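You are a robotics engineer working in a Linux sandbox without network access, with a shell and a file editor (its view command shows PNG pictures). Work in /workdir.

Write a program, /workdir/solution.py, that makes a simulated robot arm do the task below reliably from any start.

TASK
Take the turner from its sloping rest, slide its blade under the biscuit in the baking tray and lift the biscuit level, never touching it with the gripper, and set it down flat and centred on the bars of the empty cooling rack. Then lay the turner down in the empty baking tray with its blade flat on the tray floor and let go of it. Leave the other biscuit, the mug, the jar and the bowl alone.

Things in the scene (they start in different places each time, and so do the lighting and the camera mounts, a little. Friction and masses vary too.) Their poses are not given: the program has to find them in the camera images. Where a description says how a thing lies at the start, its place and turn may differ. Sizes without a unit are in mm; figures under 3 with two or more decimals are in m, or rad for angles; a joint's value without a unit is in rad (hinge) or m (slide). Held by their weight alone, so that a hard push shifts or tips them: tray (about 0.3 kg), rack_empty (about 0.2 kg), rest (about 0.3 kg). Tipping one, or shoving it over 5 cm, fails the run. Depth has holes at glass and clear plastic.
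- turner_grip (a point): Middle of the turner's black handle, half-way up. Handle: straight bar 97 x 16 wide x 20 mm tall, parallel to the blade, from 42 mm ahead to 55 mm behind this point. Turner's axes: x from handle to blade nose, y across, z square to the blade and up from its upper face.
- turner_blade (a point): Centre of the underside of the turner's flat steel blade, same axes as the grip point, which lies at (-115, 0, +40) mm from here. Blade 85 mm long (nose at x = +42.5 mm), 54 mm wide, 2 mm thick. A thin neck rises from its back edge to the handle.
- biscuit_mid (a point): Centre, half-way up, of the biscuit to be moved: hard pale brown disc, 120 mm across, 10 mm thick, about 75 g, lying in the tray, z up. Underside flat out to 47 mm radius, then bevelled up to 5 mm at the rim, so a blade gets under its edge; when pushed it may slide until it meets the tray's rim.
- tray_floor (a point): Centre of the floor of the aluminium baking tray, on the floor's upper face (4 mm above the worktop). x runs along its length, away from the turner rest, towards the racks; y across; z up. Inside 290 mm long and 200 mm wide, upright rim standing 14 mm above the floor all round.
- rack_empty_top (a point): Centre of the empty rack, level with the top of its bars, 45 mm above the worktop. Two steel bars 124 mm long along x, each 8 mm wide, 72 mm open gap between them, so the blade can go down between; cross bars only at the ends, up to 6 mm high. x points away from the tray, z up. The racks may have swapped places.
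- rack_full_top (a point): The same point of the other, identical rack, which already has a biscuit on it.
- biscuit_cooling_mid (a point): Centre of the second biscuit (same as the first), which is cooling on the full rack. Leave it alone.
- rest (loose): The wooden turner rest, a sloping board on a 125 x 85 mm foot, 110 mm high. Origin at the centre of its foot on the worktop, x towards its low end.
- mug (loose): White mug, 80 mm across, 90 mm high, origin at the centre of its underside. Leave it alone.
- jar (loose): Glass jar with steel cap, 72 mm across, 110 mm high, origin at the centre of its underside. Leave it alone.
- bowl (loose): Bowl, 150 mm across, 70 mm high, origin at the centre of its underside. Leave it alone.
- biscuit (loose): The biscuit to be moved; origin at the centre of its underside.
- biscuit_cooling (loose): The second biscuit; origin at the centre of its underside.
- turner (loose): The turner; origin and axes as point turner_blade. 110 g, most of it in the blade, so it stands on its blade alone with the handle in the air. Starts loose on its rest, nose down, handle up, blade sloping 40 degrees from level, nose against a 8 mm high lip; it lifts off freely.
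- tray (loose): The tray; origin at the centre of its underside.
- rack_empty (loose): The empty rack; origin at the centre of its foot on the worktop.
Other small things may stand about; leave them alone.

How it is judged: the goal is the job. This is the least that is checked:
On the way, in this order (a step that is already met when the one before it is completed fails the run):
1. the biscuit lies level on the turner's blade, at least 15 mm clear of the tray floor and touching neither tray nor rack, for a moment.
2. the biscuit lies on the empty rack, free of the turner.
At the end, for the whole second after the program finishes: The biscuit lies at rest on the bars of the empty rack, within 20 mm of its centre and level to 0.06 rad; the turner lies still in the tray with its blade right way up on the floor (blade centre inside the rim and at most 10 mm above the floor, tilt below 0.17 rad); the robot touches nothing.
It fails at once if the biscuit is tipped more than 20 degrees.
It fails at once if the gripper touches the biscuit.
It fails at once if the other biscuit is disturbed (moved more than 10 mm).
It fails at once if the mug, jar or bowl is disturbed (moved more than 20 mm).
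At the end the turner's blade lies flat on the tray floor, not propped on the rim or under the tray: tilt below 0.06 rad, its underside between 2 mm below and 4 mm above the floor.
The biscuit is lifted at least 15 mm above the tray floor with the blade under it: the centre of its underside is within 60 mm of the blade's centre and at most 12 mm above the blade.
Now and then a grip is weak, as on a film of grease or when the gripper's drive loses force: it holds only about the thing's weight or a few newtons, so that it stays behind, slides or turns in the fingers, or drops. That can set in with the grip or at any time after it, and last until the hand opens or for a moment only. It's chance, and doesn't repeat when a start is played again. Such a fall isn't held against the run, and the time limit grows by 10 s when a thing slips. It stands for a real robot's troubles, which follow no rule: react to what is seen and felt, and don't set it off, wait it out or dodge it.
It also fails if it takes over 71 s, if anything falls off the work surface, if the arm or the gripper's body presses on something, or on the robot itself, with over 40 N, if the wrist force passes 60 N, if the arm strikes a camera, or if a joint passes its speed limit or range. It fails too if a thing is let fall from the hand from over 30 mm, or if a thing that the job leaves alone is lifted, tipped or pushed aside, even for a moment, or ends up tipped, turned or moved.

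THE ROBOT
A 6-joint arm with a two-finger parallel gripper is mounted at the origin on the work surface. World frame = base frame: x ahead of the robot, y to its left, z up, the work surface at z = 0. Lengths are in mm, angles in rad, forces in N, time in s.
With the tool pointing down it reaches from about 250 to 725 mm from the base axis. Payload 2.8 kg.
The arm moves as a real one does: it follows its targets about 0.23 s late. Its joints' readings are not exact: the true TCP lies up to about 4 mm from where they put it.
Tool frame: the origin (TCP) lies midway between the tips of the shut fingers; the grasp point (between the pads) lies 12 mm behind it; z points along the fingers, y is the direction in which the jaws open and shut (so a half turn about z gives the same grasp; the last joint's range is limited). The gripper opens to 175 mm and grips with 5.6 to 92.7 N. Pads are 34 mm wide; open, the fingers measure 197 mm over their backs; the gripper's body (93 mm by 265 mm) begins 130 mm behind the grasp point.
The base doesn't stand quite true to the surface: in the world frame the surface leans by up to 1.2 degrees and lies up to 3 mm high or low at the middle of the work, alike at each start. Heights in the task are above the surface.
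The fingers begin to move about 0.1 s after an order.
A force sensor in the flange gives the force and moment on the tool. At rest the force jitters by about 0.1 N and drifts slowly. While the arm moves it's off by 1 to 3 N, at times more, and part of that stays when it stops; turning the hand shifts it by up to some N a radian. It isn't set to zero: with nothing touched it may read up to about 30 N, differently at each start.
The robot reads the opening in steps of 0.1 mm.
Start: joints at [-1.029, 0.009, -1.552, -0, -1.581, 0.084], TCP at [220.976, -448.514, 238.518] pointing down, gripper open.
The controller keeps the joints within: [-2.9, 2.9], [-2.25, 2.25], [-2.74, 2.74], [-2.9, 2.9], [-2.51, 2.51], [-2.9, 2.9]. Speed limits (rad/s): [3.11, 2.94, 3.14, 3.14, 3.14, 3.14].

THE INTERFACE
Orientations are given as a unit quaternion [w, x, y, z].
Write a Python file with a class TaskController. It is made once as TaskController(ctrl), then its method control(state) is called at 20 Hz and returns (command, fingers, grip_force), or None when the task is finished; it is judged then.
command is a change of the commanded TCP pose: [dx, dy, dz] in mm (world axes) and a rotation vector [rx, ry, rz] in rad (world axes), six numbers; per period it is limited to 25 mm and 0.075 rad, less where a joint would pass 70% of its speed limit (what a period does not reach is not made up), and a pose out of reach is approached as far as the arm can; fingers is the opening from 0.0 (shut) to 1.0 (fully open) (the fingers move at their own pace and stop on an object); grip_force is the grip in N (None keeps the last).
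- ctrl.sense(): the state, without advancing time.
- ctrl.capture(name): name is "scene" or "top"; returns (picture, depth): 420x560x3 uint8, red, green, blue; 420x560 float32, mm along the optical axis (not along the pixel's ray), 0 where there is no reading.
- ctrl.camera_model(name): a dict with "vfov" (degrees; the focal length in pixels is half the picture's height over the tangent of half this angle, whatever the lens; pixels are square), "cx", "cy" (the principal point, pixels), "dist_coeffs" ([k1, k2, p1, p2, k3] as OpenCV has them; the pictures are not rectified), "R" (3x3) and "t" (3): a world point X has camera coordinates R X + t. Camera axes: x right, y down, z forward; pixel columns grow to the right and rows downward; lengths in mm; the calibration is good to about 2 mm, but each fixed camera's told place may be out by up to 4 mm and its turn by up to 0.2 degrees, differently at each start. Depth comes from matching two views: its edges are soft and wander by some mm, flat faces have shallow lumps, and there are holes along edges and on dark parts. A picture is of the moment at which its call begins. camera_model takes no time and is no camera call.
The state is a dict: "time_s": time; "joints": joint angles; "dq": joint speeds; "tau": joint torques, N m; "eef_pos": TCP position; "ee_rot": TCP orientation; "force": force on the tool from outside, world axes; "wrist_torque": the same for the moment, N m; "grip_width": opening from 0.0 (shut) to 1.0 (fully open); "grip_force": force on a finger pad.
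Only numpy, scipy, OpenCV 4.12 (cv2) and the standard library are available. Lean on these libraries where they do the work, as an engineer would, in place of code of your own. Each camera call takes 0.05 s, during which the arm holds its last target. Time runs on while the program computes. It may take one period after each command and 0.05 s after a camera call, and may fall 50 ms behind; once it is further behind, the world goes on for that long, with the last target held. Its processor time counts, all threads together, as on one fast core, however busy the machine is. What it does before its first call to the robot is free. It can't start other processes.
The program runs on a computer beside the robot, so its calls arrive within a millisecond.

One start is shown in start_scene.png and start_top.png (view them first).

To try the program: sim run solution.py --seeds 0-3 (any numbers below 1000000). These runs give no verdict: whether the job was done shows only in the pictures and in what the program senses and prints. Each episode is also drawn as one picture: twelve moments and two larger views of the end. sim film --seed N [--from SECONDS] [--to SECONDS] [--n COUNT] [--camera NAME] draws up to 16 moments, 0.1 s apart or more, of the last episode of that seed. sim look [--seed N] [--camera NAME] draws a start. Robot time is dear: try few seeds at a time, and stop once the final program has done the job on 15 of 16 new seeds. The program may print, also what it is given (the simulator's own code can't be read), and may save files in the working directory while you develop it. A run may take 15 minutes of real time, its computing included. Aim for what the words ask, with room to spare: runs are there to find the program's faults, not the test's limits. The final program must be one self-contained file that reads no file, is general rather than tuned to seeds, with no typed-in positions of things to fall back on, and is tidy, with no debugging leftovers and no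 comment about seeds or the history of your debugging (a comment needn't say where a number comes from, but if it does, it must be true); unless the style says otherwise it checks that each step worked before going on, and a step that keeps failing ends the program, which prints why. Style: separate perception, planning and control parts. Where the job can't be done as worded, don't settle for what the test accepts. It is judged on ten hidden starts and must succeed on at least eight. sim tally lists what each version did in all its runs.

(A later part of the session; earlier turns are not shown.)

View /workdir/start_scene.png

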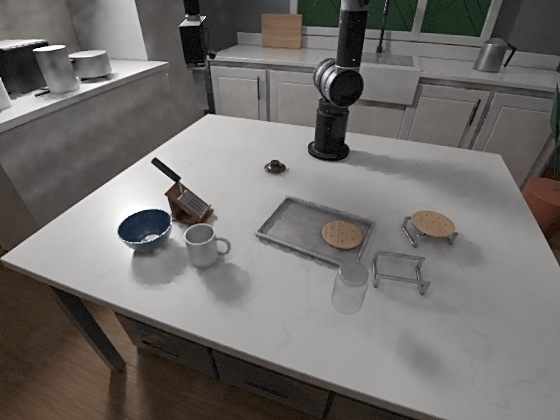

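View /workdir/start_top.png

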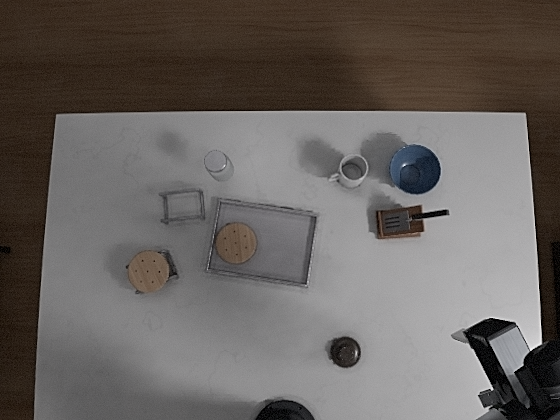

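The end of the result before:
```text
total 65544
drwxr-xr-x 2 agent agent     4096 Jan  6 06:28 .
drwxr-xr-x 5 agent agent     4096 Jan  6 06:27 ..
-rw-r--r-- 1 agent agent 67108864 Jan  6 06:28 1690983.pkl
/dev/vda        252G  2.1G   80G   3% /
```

```bash
cd /workdir; cat > t4.py <<'E'
import pickle,numpy as np,cv2
u=pickle._Unpickler(open('logs/1690983.pkl','rb'))
try:u.load()
except Exception as e: pass
st=[x for s in u.metastack+[u.stack] for x in s]
L=list(st[0])+[x for x in st[1:] if isinstance(x,tuple) and x and isinstance(x[0],str)]
pickle.dump(L,open('logs/e0.pkl','wb'))
np.set_printoptions(precision=2,suppress=True,linewidth=200)
S=None
for e in L:
    if e[0]=='state':S=e[2]
    if e[0]=='note' and 'cmd' in e[2]:
        t=e[1]
        if 3.5<t<5.6 or 12.4<t<13.8 or (14<t<19 and round(t*20)%2==0) or (20<t<26 and round(t*20)%4==0): print('%.2f'%t,e[2]['cmd'][:3],(e[2]['meas']-e[2]['cmd'])[:3],S['force'],S['wrist_torque']*10,'%.1f %.1f'%(S['grip_width']*175,S['grip_force']))
caps=[e for e in L if e[0]=='cap' and e[2]=='scene'][3::2]
ims=[]
for e in caps[:6]:
    im,d=e[3];sl=np.s_[110:300,170:470]
    dd=cv2.applyColorMap(np.clip((d-caps[-1][3][1]*0-[x for x in L if x[0]=='cap' and x[2]=='scene'][0][3][1])*-1.5+30,0,255).astype('u1'),cv2.COLORMAP_TURBO);dd[d==0]=0
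    ims.append(np.vstack([im[...,::-1][sl],dd[sl]]))
cv2.imwrite('h.png',cv2.resize(np.vstack([np.hstack(ims[:3]),np.hstack(ims[3:6])]),None,fx=2.2,fy=2.2))
E
python3 t4.py
```

View /workdir/h.png

```text
3.54 [ 422.99 -411.67  156.1 ] [ 0.38 -0.    1.14] [ 11.63   4.97 -24.37] [20.21 -5.34  3.2 ] 50.1 0.0
3.59 [ 422.99 -411.67  156.1 ] [ 0.39 -0.06  1.04] [ 11.44   5.32 -24.38] [20.2  -5.33  3.14] 50.1 0.0
3.64 [ 422.99 -411.67  156.1 ] [ 0.39 -0.11  0.94] [ 11.58   4.9  -24.42] [20.26 -5.36  3.28] 50.1 0.0
3.69 [ 422.99 -411.67  156.1 ] [ 0.38 -0.12  0.87] [ 11.65   5.03 -24.5 ] [20.3  -5.25  3.21] 50.1 0.0
3.74 [ 422.99 -411.67  156.1 ] [ 0.34 -0.15  0.79] [ 11.32   4.83 -24.27] [20.24 -5.3   3.31] 50.1 0.0
3.79 [ 422.99 -411.67  156.1 ] [ 0.3  -0.18  0.74] [ 11.67   5.04 -24.31] [20.35 -5.36  3.3 ] 44.5 0.0
3.84 [ 422.99 -411.67  156.1 ] [ 0.27 -0.2   0.72] [ 11.38   4.83 -24.51] [20.17 -5.38  3.23] 34.3 0.0
3.89 [ 422.99 -411.67  156.1 ] [ 0.26 -0.23  0.7 ] [ 11.55   5.15 -24.58] [20.21 -5.41  3.39] 22.6 0.0
3.94 [ 422.99 -411.67  156.1 ] [ 0.35 -0.25  0.62] [ 10.25   5.91 -23.93] [20.56 -4.15  1.81] 15.7 69.8
3.99 [ 422.99 -411.67  156.1 ] [ 0.33 -0.25  0.56] [ 11.61   4.71 -24.68] [18.65 -5.4   3.23] 15.7 69.7
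4.04 [ 422.99 -411.67  156.1 ] [ 0.34 -0.25  0.55] [ 11.52   4.59 -24.45] [18.5  -5.14  3.02] 15.7 69.7
4.09 [ 422.99 -411.67  156.1 ] [ 0.34 -0.24  0.55] [ 11.27   4.72 -24.55] [18.49 -5.21  3.16] 15.7 69.7
4.14 [ 422.99 -411.67  156.1 ] [ 0.34 -0.25  0.54] [ 11.81   4.44 -25.6 ] [20.88 -6.45  3.94] 15.9 52.4
4.19 [ 422.99 -411.67  156.1 ] [ 0.34 -0.26  0.56] [ 11.31   5.35 -24.91] [21.69 -5.98  3.5 ] 16.0 14.5
4.24 [ 422.99 -411.67  156.1 ] [ 0.3  -0.27  0.53] [ 11.55   5.6  -24.48] [22.15 -6.31  3.5 ] 16.0 11.9
4.29 [ 422.99 -411.67  156.1 ] [ 0.3  -0.29  0.54] [ 11.51   5.71 -25.06] [22.43 -6.51  3.46] 16.0 11.6
4.34 [ 422.99 -411.67  156.1 ] [ 0.33 -0.28  0.57] [ 11.81   5.59 -24.86] [22.24 -6.34  3.61] 16.0 11.6
4.39 [ 422.99 -411.67  156.1 ] [ 0.31 -0.28  0.55] [ 11.89   5.41 -24.84] [22.25 -6.39  3.62] 16.0 11.5
4.44 [ 422.99 -411.67  156.1 ] [ 0.33 -0.28  0.55] [ 11.99   5.54 -24.84] [22.08 -6.5   3.69] 16.0 11.5
4.49 [ 422.99 -411.67  156.1 ] [ 0.31 -0.28  0.53] [ 11.56   5.76 -25.25] [22.13 -6.39  3.61] 16.0 11.5
4.54 [ 422.99 -411.67  156.1 ] [ 0.33 -0.28  0.55] [ 11.56   5.6  -24.83] [22.2  -6.39  3.65] 16.0 11.5
4.59 [ 422.99 -411.67  156.1 ] [ 0.31 -0.29  0.55] [ 12.04   5.77 -25.03] [22.18 -6.45  3.7 ] 16.0 11.5
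4.64 [ 423.05 -411.48  156.42] [ 0.24 -0.5   0.22] [ 12.     5.42 -24.75] [22.22 -6.36  3.62] 16.0 11.5
4.69 [ 423.15 -411.08  157.05] [ 0.13 -0.89 -0.39] [ 11.67   5.63 -24.85] [22.27 -6.43  3.61] 16.0 11.5
4.74 [ 423.32 -410.49  157.99] [-0.02 -1.48 -1.34] [ 11.58   5.66 -24.85] [21.99 -6.38  3.56] 16.0 11.5
4.79 [ 423.53 -409.7   159.24] [-0.25 -2.26 -2.61] [ 11.75   5.44 -24.87] [22.2  -6.48  3.58] 16.0 11.5
4.84 [ 423.81 -408.71  160.81] [-0.51 -3.26 -4.17] [ 11.8    5.97 -24.66] [22.24 -6.41  3.63] 16.0 11.5
4.89 [ 424.13 -407.52  162.7 ] [-0.85 -4.44 -6.08] [ 11.92   5.69 -25.23] [22.08 -6.37  3.57] 16.0 11.5
4.94 [ 424.51 -406.14  164.89] [-1.25 -5.85 -8.24] [ 12.27   5.53 -24.7 ] [21.96 -6.72  3.82] 16.0 11.5
4.99 [ 424.95 -404.55  167.41] [ -2.26  -7.31 -10.63] [ 12.58   4.76 -25.04] [21.8  -6.56  3.73] 16.0 11.5
5.04 [ 425.35 -403.09  169.73] [ -3.6   -8.31 -12.31] [ 11.07   4.18 -26.34] [22.21 -5.96  2.94] 16.0 11.5
5.09 [ 425.7  -401.83  171.73] [ -4.13  -8.65 -12.87] [ 11.37   4.66 -26.62] [22.01 -5.94  3.1 ] 16.0 11.5
5.14 [ 425.99 -400.76  173.43] [ -3.86  -8.37 -12.39] [ 10.73   4.33 -27.13] [22.17 -5.57  3.13] 16.0 11.5
5.19 [ 426.23 -399.89  174.81] [ -3.2   -7.74 -11.17] [ 11.34   3.71 -26.11] [21.56 -5.73  3.13] 15.7 70.0
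5.24 [ 426.41 -399.22  175.87] [-2.4  -6.9  -9.49] [ 11.83   4.13 -25.74] [21.67 -5.9   3.15] 15.7 70.0
5.29 [ 426.54 -398.75  176.62] [-1.7  -5.88 -7.73] [ 11.91   4.4  -25.73] [21.52 -5.82  3.27] 15.7 70.0
5.34 [ 426.62 -398.47  177.06] [-1.13 -4.8  -5.97] [ 11.8    4.69 -25.63] [21.66 -5.79  3.29] 15.7 70.0
5.39 [ 426.64 -398.39  177.18] [-0.68 -3.69 -4.27] [ 11.54   5.11 -25.83] [21.53 -5.85  3.32] 15.7 70.0
5.44 [ 426.64 -398.39  177.18] [-0.32 -2.7  -2.83] [ 11.32   4.75 -25.28] [21.44 -5.73  3.18] 15.7 70.0
5.49 [ 426.64 -398.39  177.18] [-0.08 -1.89 -1.75] [ 12.01   4.41 -25.38] [21.62 -5.69  3.23] 15.7 70.0
5.54 [ 426.64 -398.39  177.18] [ 0.05 -1.34 -0.94] [ 11.89   4.39 -26.03] [21.47 -5.78  3.34] 15.7 70.0
5.59 [ 426.64 -398.39  177.18] [ 0.1  -0.98 -0.42] [ 11.19   4.75 -25.94] [21.57 -5.72  3.2 ] 15.7 70.0
12.44 [ 432.03 -116.36   55.52] [ 0.15 -0.27  2.19] [ 11.3    8.98 -20.23] [ 4.04 -2.14  1.35] 15.7 70.0
12.49 [ 432.03 -116.36   55.22] [ 0.13 -0.27  2.18] [ 11.68   8.76 -20.02] [ 4.16 -2.01  1.38] 15.7 70.0
12.54 [ 432.03 -116.36   54.92] [ 0.13 -0.28  2.19] [ 11.7    8.45 -20.42] [ 4.09 -2.09  1.37] 15.7 70.0
12.59 [ 432.03 -116.36   54.62] [ 0.15 -0.27  2.19] [ 11.4    8.78 -20.47] [ 4.18 -2.26  1.24] 15.7 70.0
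12.64 [ 432.03 -116.36   54.32] [ 0.14 -0.26  2.19] [ 11.69   8.55 -20.01] [ 4.18 -2.06  1.3 ] 15.7 70.0
12.69 [ 432.03 -116.36   54.02] [ 0.13 -0.27  2.17] [ 11.54   8.41 -20.41] [ 4.23 -2.05  1.44] 15.7 70.0
12.74 [ 432.03 -116.36   53.72] [ 0.14 -0.26  2.18] [ 11.79   8.39 -20.06] [ 4.08 -2.08  1.37] 15.7 70.0
12.79 [ 432.03 -116.36   53.42] [ 0.14 -0.25  2.18] [ 11.82   8.88 -20.34] [ 4.1  -2.11  1.46] 15.7 70.0
12.84 [ 432.03 -116.36   53.12] [ 0.13 -0.26  2.18] [ 11.77   8.49 -20.15] [ 4.17 -2.02  1.48] 15.7 70.0
12.89 [ 432.03 -116.36   52.82] [ 0.13 -0.24  2.19] [ 11.61   8.36 -20.28] [ 4.08 -2.14  1.38] 15.7 70.0
12.94 [ 432.03 -116.36   52.52] [ 0.14 -0.26  2.17] [ 11.74   8.4  -20.34] [ 4.15 -2.11  1.38] 15.7 70.0
12.99 [ 432.03 -116.36   52.22] [ 0.14 -0.24  2.18] [ 11.86   8.2  -19.86] [ 4.09 -2.21  1.4 ] 15.7 70.0
13.04 [ 432.03 -116.36   51.92] [ 0.15 -0.25  2.19] [ 11.76   8.39 -19.49] [ 4.59 -2.26  1.33] 15.7 70.0
13.09 [ 432.03 -116.36   51.62] [ 0.2  -0.25  2.25] [ 11.48   8.38 -18.53] [ 5.91 -2.19  1.67] 15.7 70.0
13.14 [ 432.03 -116.36   53.12] [ 0.24 -0.26  0.51] [ 11.57   8.   -17.04] [ 6.91 -1.86  2.07] 15.7 70.0
13.19 [ 432.03 -116.36   54.45] [ 0.33 -0.26 -0.98] [ 11.31   8.12 -16.11] [ 8.39 -1.75  2.04] 15.7 70.0
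13.24 [ 432.03 -116.36   54.45] [ 0.39 -0.26 -1.13] [ 11.08   7.66 -15.12] [ 9.25 -1.74  2.15] 15.7 70.0
13.29 [ 432.03 -116.36   54.45] [ 0.39 -0.26 -1.15] [ 10.88   7.84 -14.84] [ 9.25 -1.71  2.22] 15.7 70.0
13.34 [ 432.03 -116.36   54.45] [ 0.38 -0.26 -1.16] [ 10.92   7.91 -14.89] [ 9.24 -1.71  2.15] 15.7 70.0
13.39 [ 432.03 -116.36   54.45] [ 0.37 -0.27 -1.14] [ 11.35   7.65 -14.8 ] [ 9.32 -1.54  2.1 ] 15.7 70.0
13.44 [ 432.03 -116.36   54.45] [ 0.4  -0.27 -1.13] [ 10.81   7.78 -15.14] [ 9.2  -1.63  2.07] 15.7 70.0
13.49 [ 432.03 -116.36   54.45] [ 0.39 -0.25 -1.15] [ 10.79   7.76 -14.96] [ 9.15 -1.56  2.17] 15.7 70.0
13.54 [ 432.03 -116.36   54.45] [ 0.33 -0.25 -1.13] [ 11.29   7.7  -15.  ] [ 9.63 -3.5   1.44] 15.7 70.0
13.59 [ 432.03 -116.36   54.45] [ 0.21 -0.23 -1.13] [ 12.41   8.25 -15.43] [10.61 -6.04  0.49] 15.7 70.0
13.64 [ 432.03 -116.36   54.45] [ 0.05 -0.21 -1.12] [ 12.8    7.97 -15.75] [10.95 -7.05  0.04] 15.7 70.0
13.69 [ 432.03 -116.36   54.45] [-0.19 -0.19 -1.13] [ 12.9    8.69 -15.23] [10.93 -6.94  0.17] 15.7 70.0
13.74 [ 432.03 -116.36   54.45] [-0.41 -0.15 -0.99] [ 12.77   8.32 -16.25] [10.28 -6.34  0.34] 15.7 70.0
13.79 [ 432.03 -116.36   54.45] [-0.56 -0.15 -0.85] [ 12.15   8.3  -17.14] [ 9.25 -5.52  0.56] 15.7 70.0
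14.09 [ 432.15 -115.53   54.45] [-0.74 -0.99 -0.11] [ 11.59   8.36 -20.7 ] [ 4.08 -2.02  1.43] 15.7 70.0
14.19 [ 432.44 -113.58   54.45] [-0.79 -2.98  0.15] [ 11.65   8.2  -20.5 ] [ 4.01 -2.15  1.55] 15.7 70.0
14.29 [ 432.9  -110.52   54.45] [-0.95 -5.7   0.38] [ 11.65   8.55 -20.71] [ 3.86 -2.14  1.3 ] 15.7 70.0
14.39 [ 433.52 -106.35   54.45] [-1.13 -8.51  0.53] [ 11.47   7.96 -20.71] [ 3.73 -1.89  1.4 ] 15.7 70.0
14.49 [ 434.18 -101.9    54.45] [ -1.21 -10.47   0.76] [ 11.59   8.01 -20.64] [ 3.76 -1.86  1.41] 15.7 70.0
14.59 [434.84 -97.44  54.45] [ -0.97 -11.43   1.04] [ 11.59   8.21 -21.09] [ 3.81 -1.87  1.33] 15.7 70.0
14.69 [435.51 -92.99  54.45] [ -0.63 -11.77   1.33] [ 11.48   8.08 -20.83] [ 4.02 -2.05  1.34] 15.7 70.0
14.79 [436.17 -88.54  54.45] [ -0.34 -11.99   1.57] [ 11.5    7.72 -20.82] [ 3.28 -1.89  1.37] 15.7 70.0
14.89 [436.83 -84.09  54.45] [ -0.36 -12.05   1.54] [ 11.48   7.61 -20.71] [ 3.36 -2.13  1.35] 15.7 70.0
14.99 [437.5  -79.64  54.45] [ -0.89 -12.04   1.15] [ 11.59   7.93 -20.98] [ 3.19 -1.83  1.33] 15.7 70.0
15.09 [438.16 -75.19  54.45] [ -1.23 -12.04   0.89] [ 11.06   8.19 -20.7 ] [ 3.   -1.86  1.42] 15.7 70.0
15.19 [438.82 -70.74  54.45] [ -1.38 -12.05   0.76] [ 11.89   8.17 -20.78] [ 2.78 -1.81  1.32] 15.7 70.0
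15.29 [439.49 -66.29  54.45] [ -1.43 -12.04   0.76] [ 11.45   8.44 -21.16] [ 3.11 -1.75  1.39] 15.7 70.0
15.39 [440.15 -61.84  54.45] [ -1.49 -12.03   0.78] [ 11.59   7.44 -21.03] [ 3.23 -1.98  1.31] 15.7 70.0
15.49 [440.81 -57.39  54.45] [ -1.58 -12.04   0.82] [ 11.24   7.8  -21.01] [ 3.09 -1.81  1.22] 15.7 70.0
15.59 [441.48 -52.94  54.45] [ -1.74 -12.03   0.83] [ 11.57   7.49 -20.8 ] [ 3.17 -1.96  1.44] 15.7 70.0
15.69 [442.14 -48.48  54.45] [ -1.93 -12.04   0.86] [ 11.81   7.77 -21.43] [ 3.28 -1.92  1.4 ] 15.7 70.0
15.79 [442.8  -44.03  54.45] [ -2.2  -12.04   0.78] [ 12.2    8.28 -21.19] [ 3.3  -2.02  1.34] 15.7 70.0
15.89 [443.46 -39.58  54.45] [ -2.46 -12.06   0.45] [ 11.67   7.98 -21.19] [ 3.42 -1.89  1.37] 15.7 70.0
15.99 [444.13 -35.13  54.45] [ -2.16 -12.07   0.44] [ 11.15   8.01 -20.78] [ 3.43 -1.88  1.47] 15.7 70.0
16.09 [444.79 -30.68  54.45] [ -1.89 -12.06   0.49] [ 11.73   8.12 -20.81] [ 3.32 -1.94  1.34] 15.7 70.0
16.19 [445.45 -26.23  54.45] [ -1.77 -12.08   0.52] [ 12.21   7.91 -21.38] [ 3.24 -2.01  1.44] 15.7 70.0
16.29 [446.12 -21.78  54.45] [ -1.69 -12.09   0.55] [ 11.53   7.57 -21.05] [ 3.22 -1.94  1.4 ] 15.7 70.0
16.39 [446.75 -17.57  54.45] [ -1.66 -11.9    0.55] [ 11.06   7.39 -21.2 ] [ 2.21 -1.85  1.28] 15.7 70.0
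16.49 [447.21 -14.42  54.45] [ -1.47 -10.58   0.54] [ 11.72   7.8  -21.55] [ 2.42 -1.91  1.37] 15.7 70.0
16.59 [447.52 -12.39  54.45] [-1.1  -8.4   0.55] [ 11.3    7.73 -21.78] [ 2.43 -1.8   1.36] 15.7 70.0
16.69 [447.65 -11.48  54.45] [-0.66 -5.74  0.59] [ 10.93   8.58 -21.61] [ 2.55 -1.72  1.4 ] 15.7 70.0
16.79 [447.66 -11.43  54.45] [-0.29 -3.18  0.58] [ 11.43   7.71 -22.03] [ 2.56 -1.81  1.42] 15.7 70.0
16.89 [447.66 -11.43  54.45] [-0.04 -1.62  0.6 ] [ 11.98   7.61 -21.5 ] [ 2.55 -1.92  1.37] 15.7 70.0
16.99 [447.66 -11.43  54.45] [ 0.05 -0.93  0.61] [ 11.59   7.44 -21.23] [ 2.55 -1.74  1.24] 15.7 70.0
17.09 [447.66 -11.43  54.45] [ 0.1  -0.69  0.62] [ 11.61   7.54 -21.02] [ 2.28 -1.8   1.41] 15.7 70.0
17.19 [447.66 -11.43  54.45] [ 0.12 -0.59  0.62] [ 11.62   7.53 -21.13] [ 2.34 -1.9   1.4 ] 15.7 70.0
17.29 [447.66 -11.43  54.45] [ 0.14 -0.53  0.63] [ 11.57   7.06 -21.23] [ 2.36 -1.78  1.42] 15.7 70.0
17.39 [447.65 -11.51  54.4 ] [ 0.14 -0.44  0.67] [ 11.95   7.24 -21.08] [ 2.3  -1.88  1.29] 15.7 70.0
17.69 [447.59 -11.88  54.15] [ 0.22 -0.01  0.93] [ 11.74   7.55 -21.64] [ 2.37 -1.86  1.31] 15.7 70.0
17.79 [447.49 -12.55  53.69] [0.32 0.69 1.39] [ 11.47   7.49 -21.61] [ 2.2  -1.74  1.4 ] 15.7 70.0
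17.89 [447.35 -13.51  53.03] [0.41 1.96 2.  ] [ 11.63   8.29 -21.5 ] [ 2.06 -1.87  1.53] 15.7 70.0
17.99 [447.18 -14.62  52.57] [0.14 3.21 2.09] [ 11.74   8.54 -21.13] [ 3.4  -2.17  1.38] 15.7 70.0
18.09 [447.05 -15.51  53.57] [0.16 3.08 0.64] [ 11.19   8.25 -20.77] [ 3.09 -1.9   1.47] 15.7 70.0
18.19 [446.95 -16.19  56.02] [ 0.43  2.31 -2.58] [ 11.41   7.99 -21.49] [ 2.74 -2.05  1.42] 15.7 70.0
18.29 [446.88 -16.65  59.92] [ 0.02  1.41 -6.33] [ 11.76   8.38 -21.57] [ 2.26 -1.55  1.35] 15.7 70.0
18.39 [446.84 -16.96  64.91] [ 0.69  0.81 -9.74] [ 11.7    8.16 -20.9 ] [ 2.08 -1.84  1.18] 15.7 70.0
18.49 [446.79 -17.27  69.9 ] [ -0.1    0.5  -12.51] [ 11.52   8.38 -21.69] [ 2.04 -1.61  1.28] 15.7 70.0
18.59 [446.74 -17.58  74.89] [ -0.72   0.43 -13.36] [ 11.05   8.7  -21.07] [ 2.02 -1.5   1.3 ] 15.7 70.0
18.69 [446.7  -17.89  79.88] [ -0.     0.56 -12.95] [ 11.37   8.57 -21.56] [ 2.09 -1.96  1.32] 15.7 70.0
18.79 [446.65 -18.2   84.87] [  0.26   0.61 -12.72] [ 11.92   8.47 -21.11] [ 2.1 -1.8  1.3] 15.7 70.0
18.89 [446.6  -18.51  89.86] [  0.33   0.62 -12.64] [ 12.15   8.49 -21.2 ] [ 1.93 -1.89  1.27] 15.7 70.0
18.99 [446.56 -18.82  94.85] [  0.3    0.59 -12.65] [ 11.57   7.91 -21.7 ] [ 2.23 -1.82  1.23] 15.7 70.0
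20.19 [446.37 -20.07 115.  ] [ 0.09 -0.28  0.49] [ 11.92   8.54 -21.13] [ 2.04 -1.84  1.32] 15.7 70.0
20.59 [449.73 -14.39 115.  ] [-3.12 -5.96  0.71] [ 12.14   8.38 -21.44] [ 1.93 -1.69  1.18] 15.7 70.0
20.79 [458.47   0.42 115.  ] [ -8.96 -18.24   2.4 ] [ 11.17   7.25 -20.85] [ 1.18 -1.41  1.13] 15.7 70.0
20.99 [472.6   24.45 115.  ] [-16.72 -29.28   1.4 ] [ 10.84   7.29 -20.97] [ 1.43 -1.41  1.23] 15.7 70.0
21.19 [488.77  52.1  115.  ] [-21.15 -35.38   0.85] [ 11.18   7.98 -20.36] [ 1.73 -1.2   1.27] 15.7 70.0
21.39 [504.95  79.95 115.  ] [-21.26 -36.52   0.67] [ 10.42   8.99 -21.17] [ 2.02 -1.69  1.08] 15.7 70.0
21.59 [521.13 108.   115.  ] [-20.75 -36.87   0.64] [ 10.29   9.07 -21.35] [ 1.97 -1.42  1.22] 15.7 70.0
21.79 [537.3  136.24 115.  ] [-19.36 -36.74   0.69] [ 10.36  10.13 -20.62] [ 2.06 -1.59  1.21] 15.7 70.0
21.99 [553.47 164.67 115.  ] [-19.49 -36.85   0.66] [  9.89   9.11 -20.43] [ 2.03 -1.3   1.14] 15.7 70.0
22.19 [569.48 193.04 115.  ] [-19.42 -36.69   0.61] [  9.75  10.28 -21.57] [ 2.02 -1.22  1.16] 15.7 70.0
22.39 [581.66 214.8  115.  ] [-15.69 -30.03   0.53] [  9.01  10.56 -21.38] [ 2.41 -1.34  1.26] 15.7 70.0
22.59 [588.46 227.   115.  ] [ -9.38 -18.24   0.09] [  8.65  10.52 -20.24] [ 2.56 -1.4   1.09] 15.7 70.0
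22.79 [590.03 229.83 115.  ] [-3.6  -6.45  0.07] [  9.16  10.74 -21.28] [ 2.82 -1.5   1.28] 15.7 70.0
22.99 [590.03 229.83 115.  ] [-0.55 -1.41  0.47] [  8.63  10.59 -21.06] [ 2.21 -1.35  1.09] 15.7 70.0
23.19 [590.03 229.83 115.  ] [ 0.06 -0.64  0.83] [  8.63   9.82 -20.74] [ 1.9  -1.25  0.97] 15.7 70.0
23.39 [590.03 229.83 114.81] [ 0.13 -0.44  0.92] [  8.47  10.19 -21.34] [ 2.   -0.96  1.04] 15.7 70.0
23.79 [590.03 229.83 112.19] [ 0.11 -0.33  3.34] [  8.45  10.09 -20.91] [ 2.04 -1.23  1.08] 15.7 70.0
23.99 [590.03 229.83 106.75] [-0.04 -0.39  8.01] [  8.24   9.97 -20.82] [ 1.94 -0.71  1.26] 15.7 70.0
24.19 [590.03 229.83 100.75] [ 0.27 -0.2   9.01] [  8.78  10.32 -20.69] [ 2.13 -1.27  1.04] 15.7 70.0
24.39 [590.03 229.83  94.75] [ 0.03 -0.22  8.6 ] [  8.72  10.5  -20.58] [ 2.18 -1.36  1.12] 15.7 70.0
24.59 [590.03 229.83  88.75] [ 0.02 -0.14  8.55] [  9.09  10.8  -19.74] [ 2.18 -1.29  1.08] 15.7 70.0
24.79 [590.03 229.83  82.75] [ 0.05 -0.06  8.55] [  8.31  10.22 -20.64] [ 2.23 -1.24  1.17] 15.7 70.0
24.99 [590.03 229.83  76.75] [0.05 0.01 8.58] [  8.55   9.85 -20.35] [ 2.62 -1.21  1.29] 15.7 70.0
25.19 [590.03 229.83  71.88] [0.07 0.06 7.48] [  8.94  10.45 -20.25] [ 3.28 -1.03  1.  ] 15.7 70.0
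25.39 [590.03 229.83  70.  ] [ 0.02 -0.04  4.11] [  8.89  10.37 -20.15] [ 3.05 -1.2   1.04] 15.7 70.0
25.59 [590.03 229.83  70.  ] [-0.02  0.01  1.37] [  9.12  10.48 -19.65] [ 3.06 -1.13  1.12] 15.7 70.0
25.79 [590.03 229.83  70.  ] [0.06 0.04 0.85] [  8.89  10.38 -19.76] [ 3.1  -1.22  1.25] 15.7 70.0
25.99 [590.03 229.83  70.  ] [0.04 0.01 0.7 ] [  8.81  10.29 -19.93] [ 3.08 -1.02  1.12] 15.7 70.0
```

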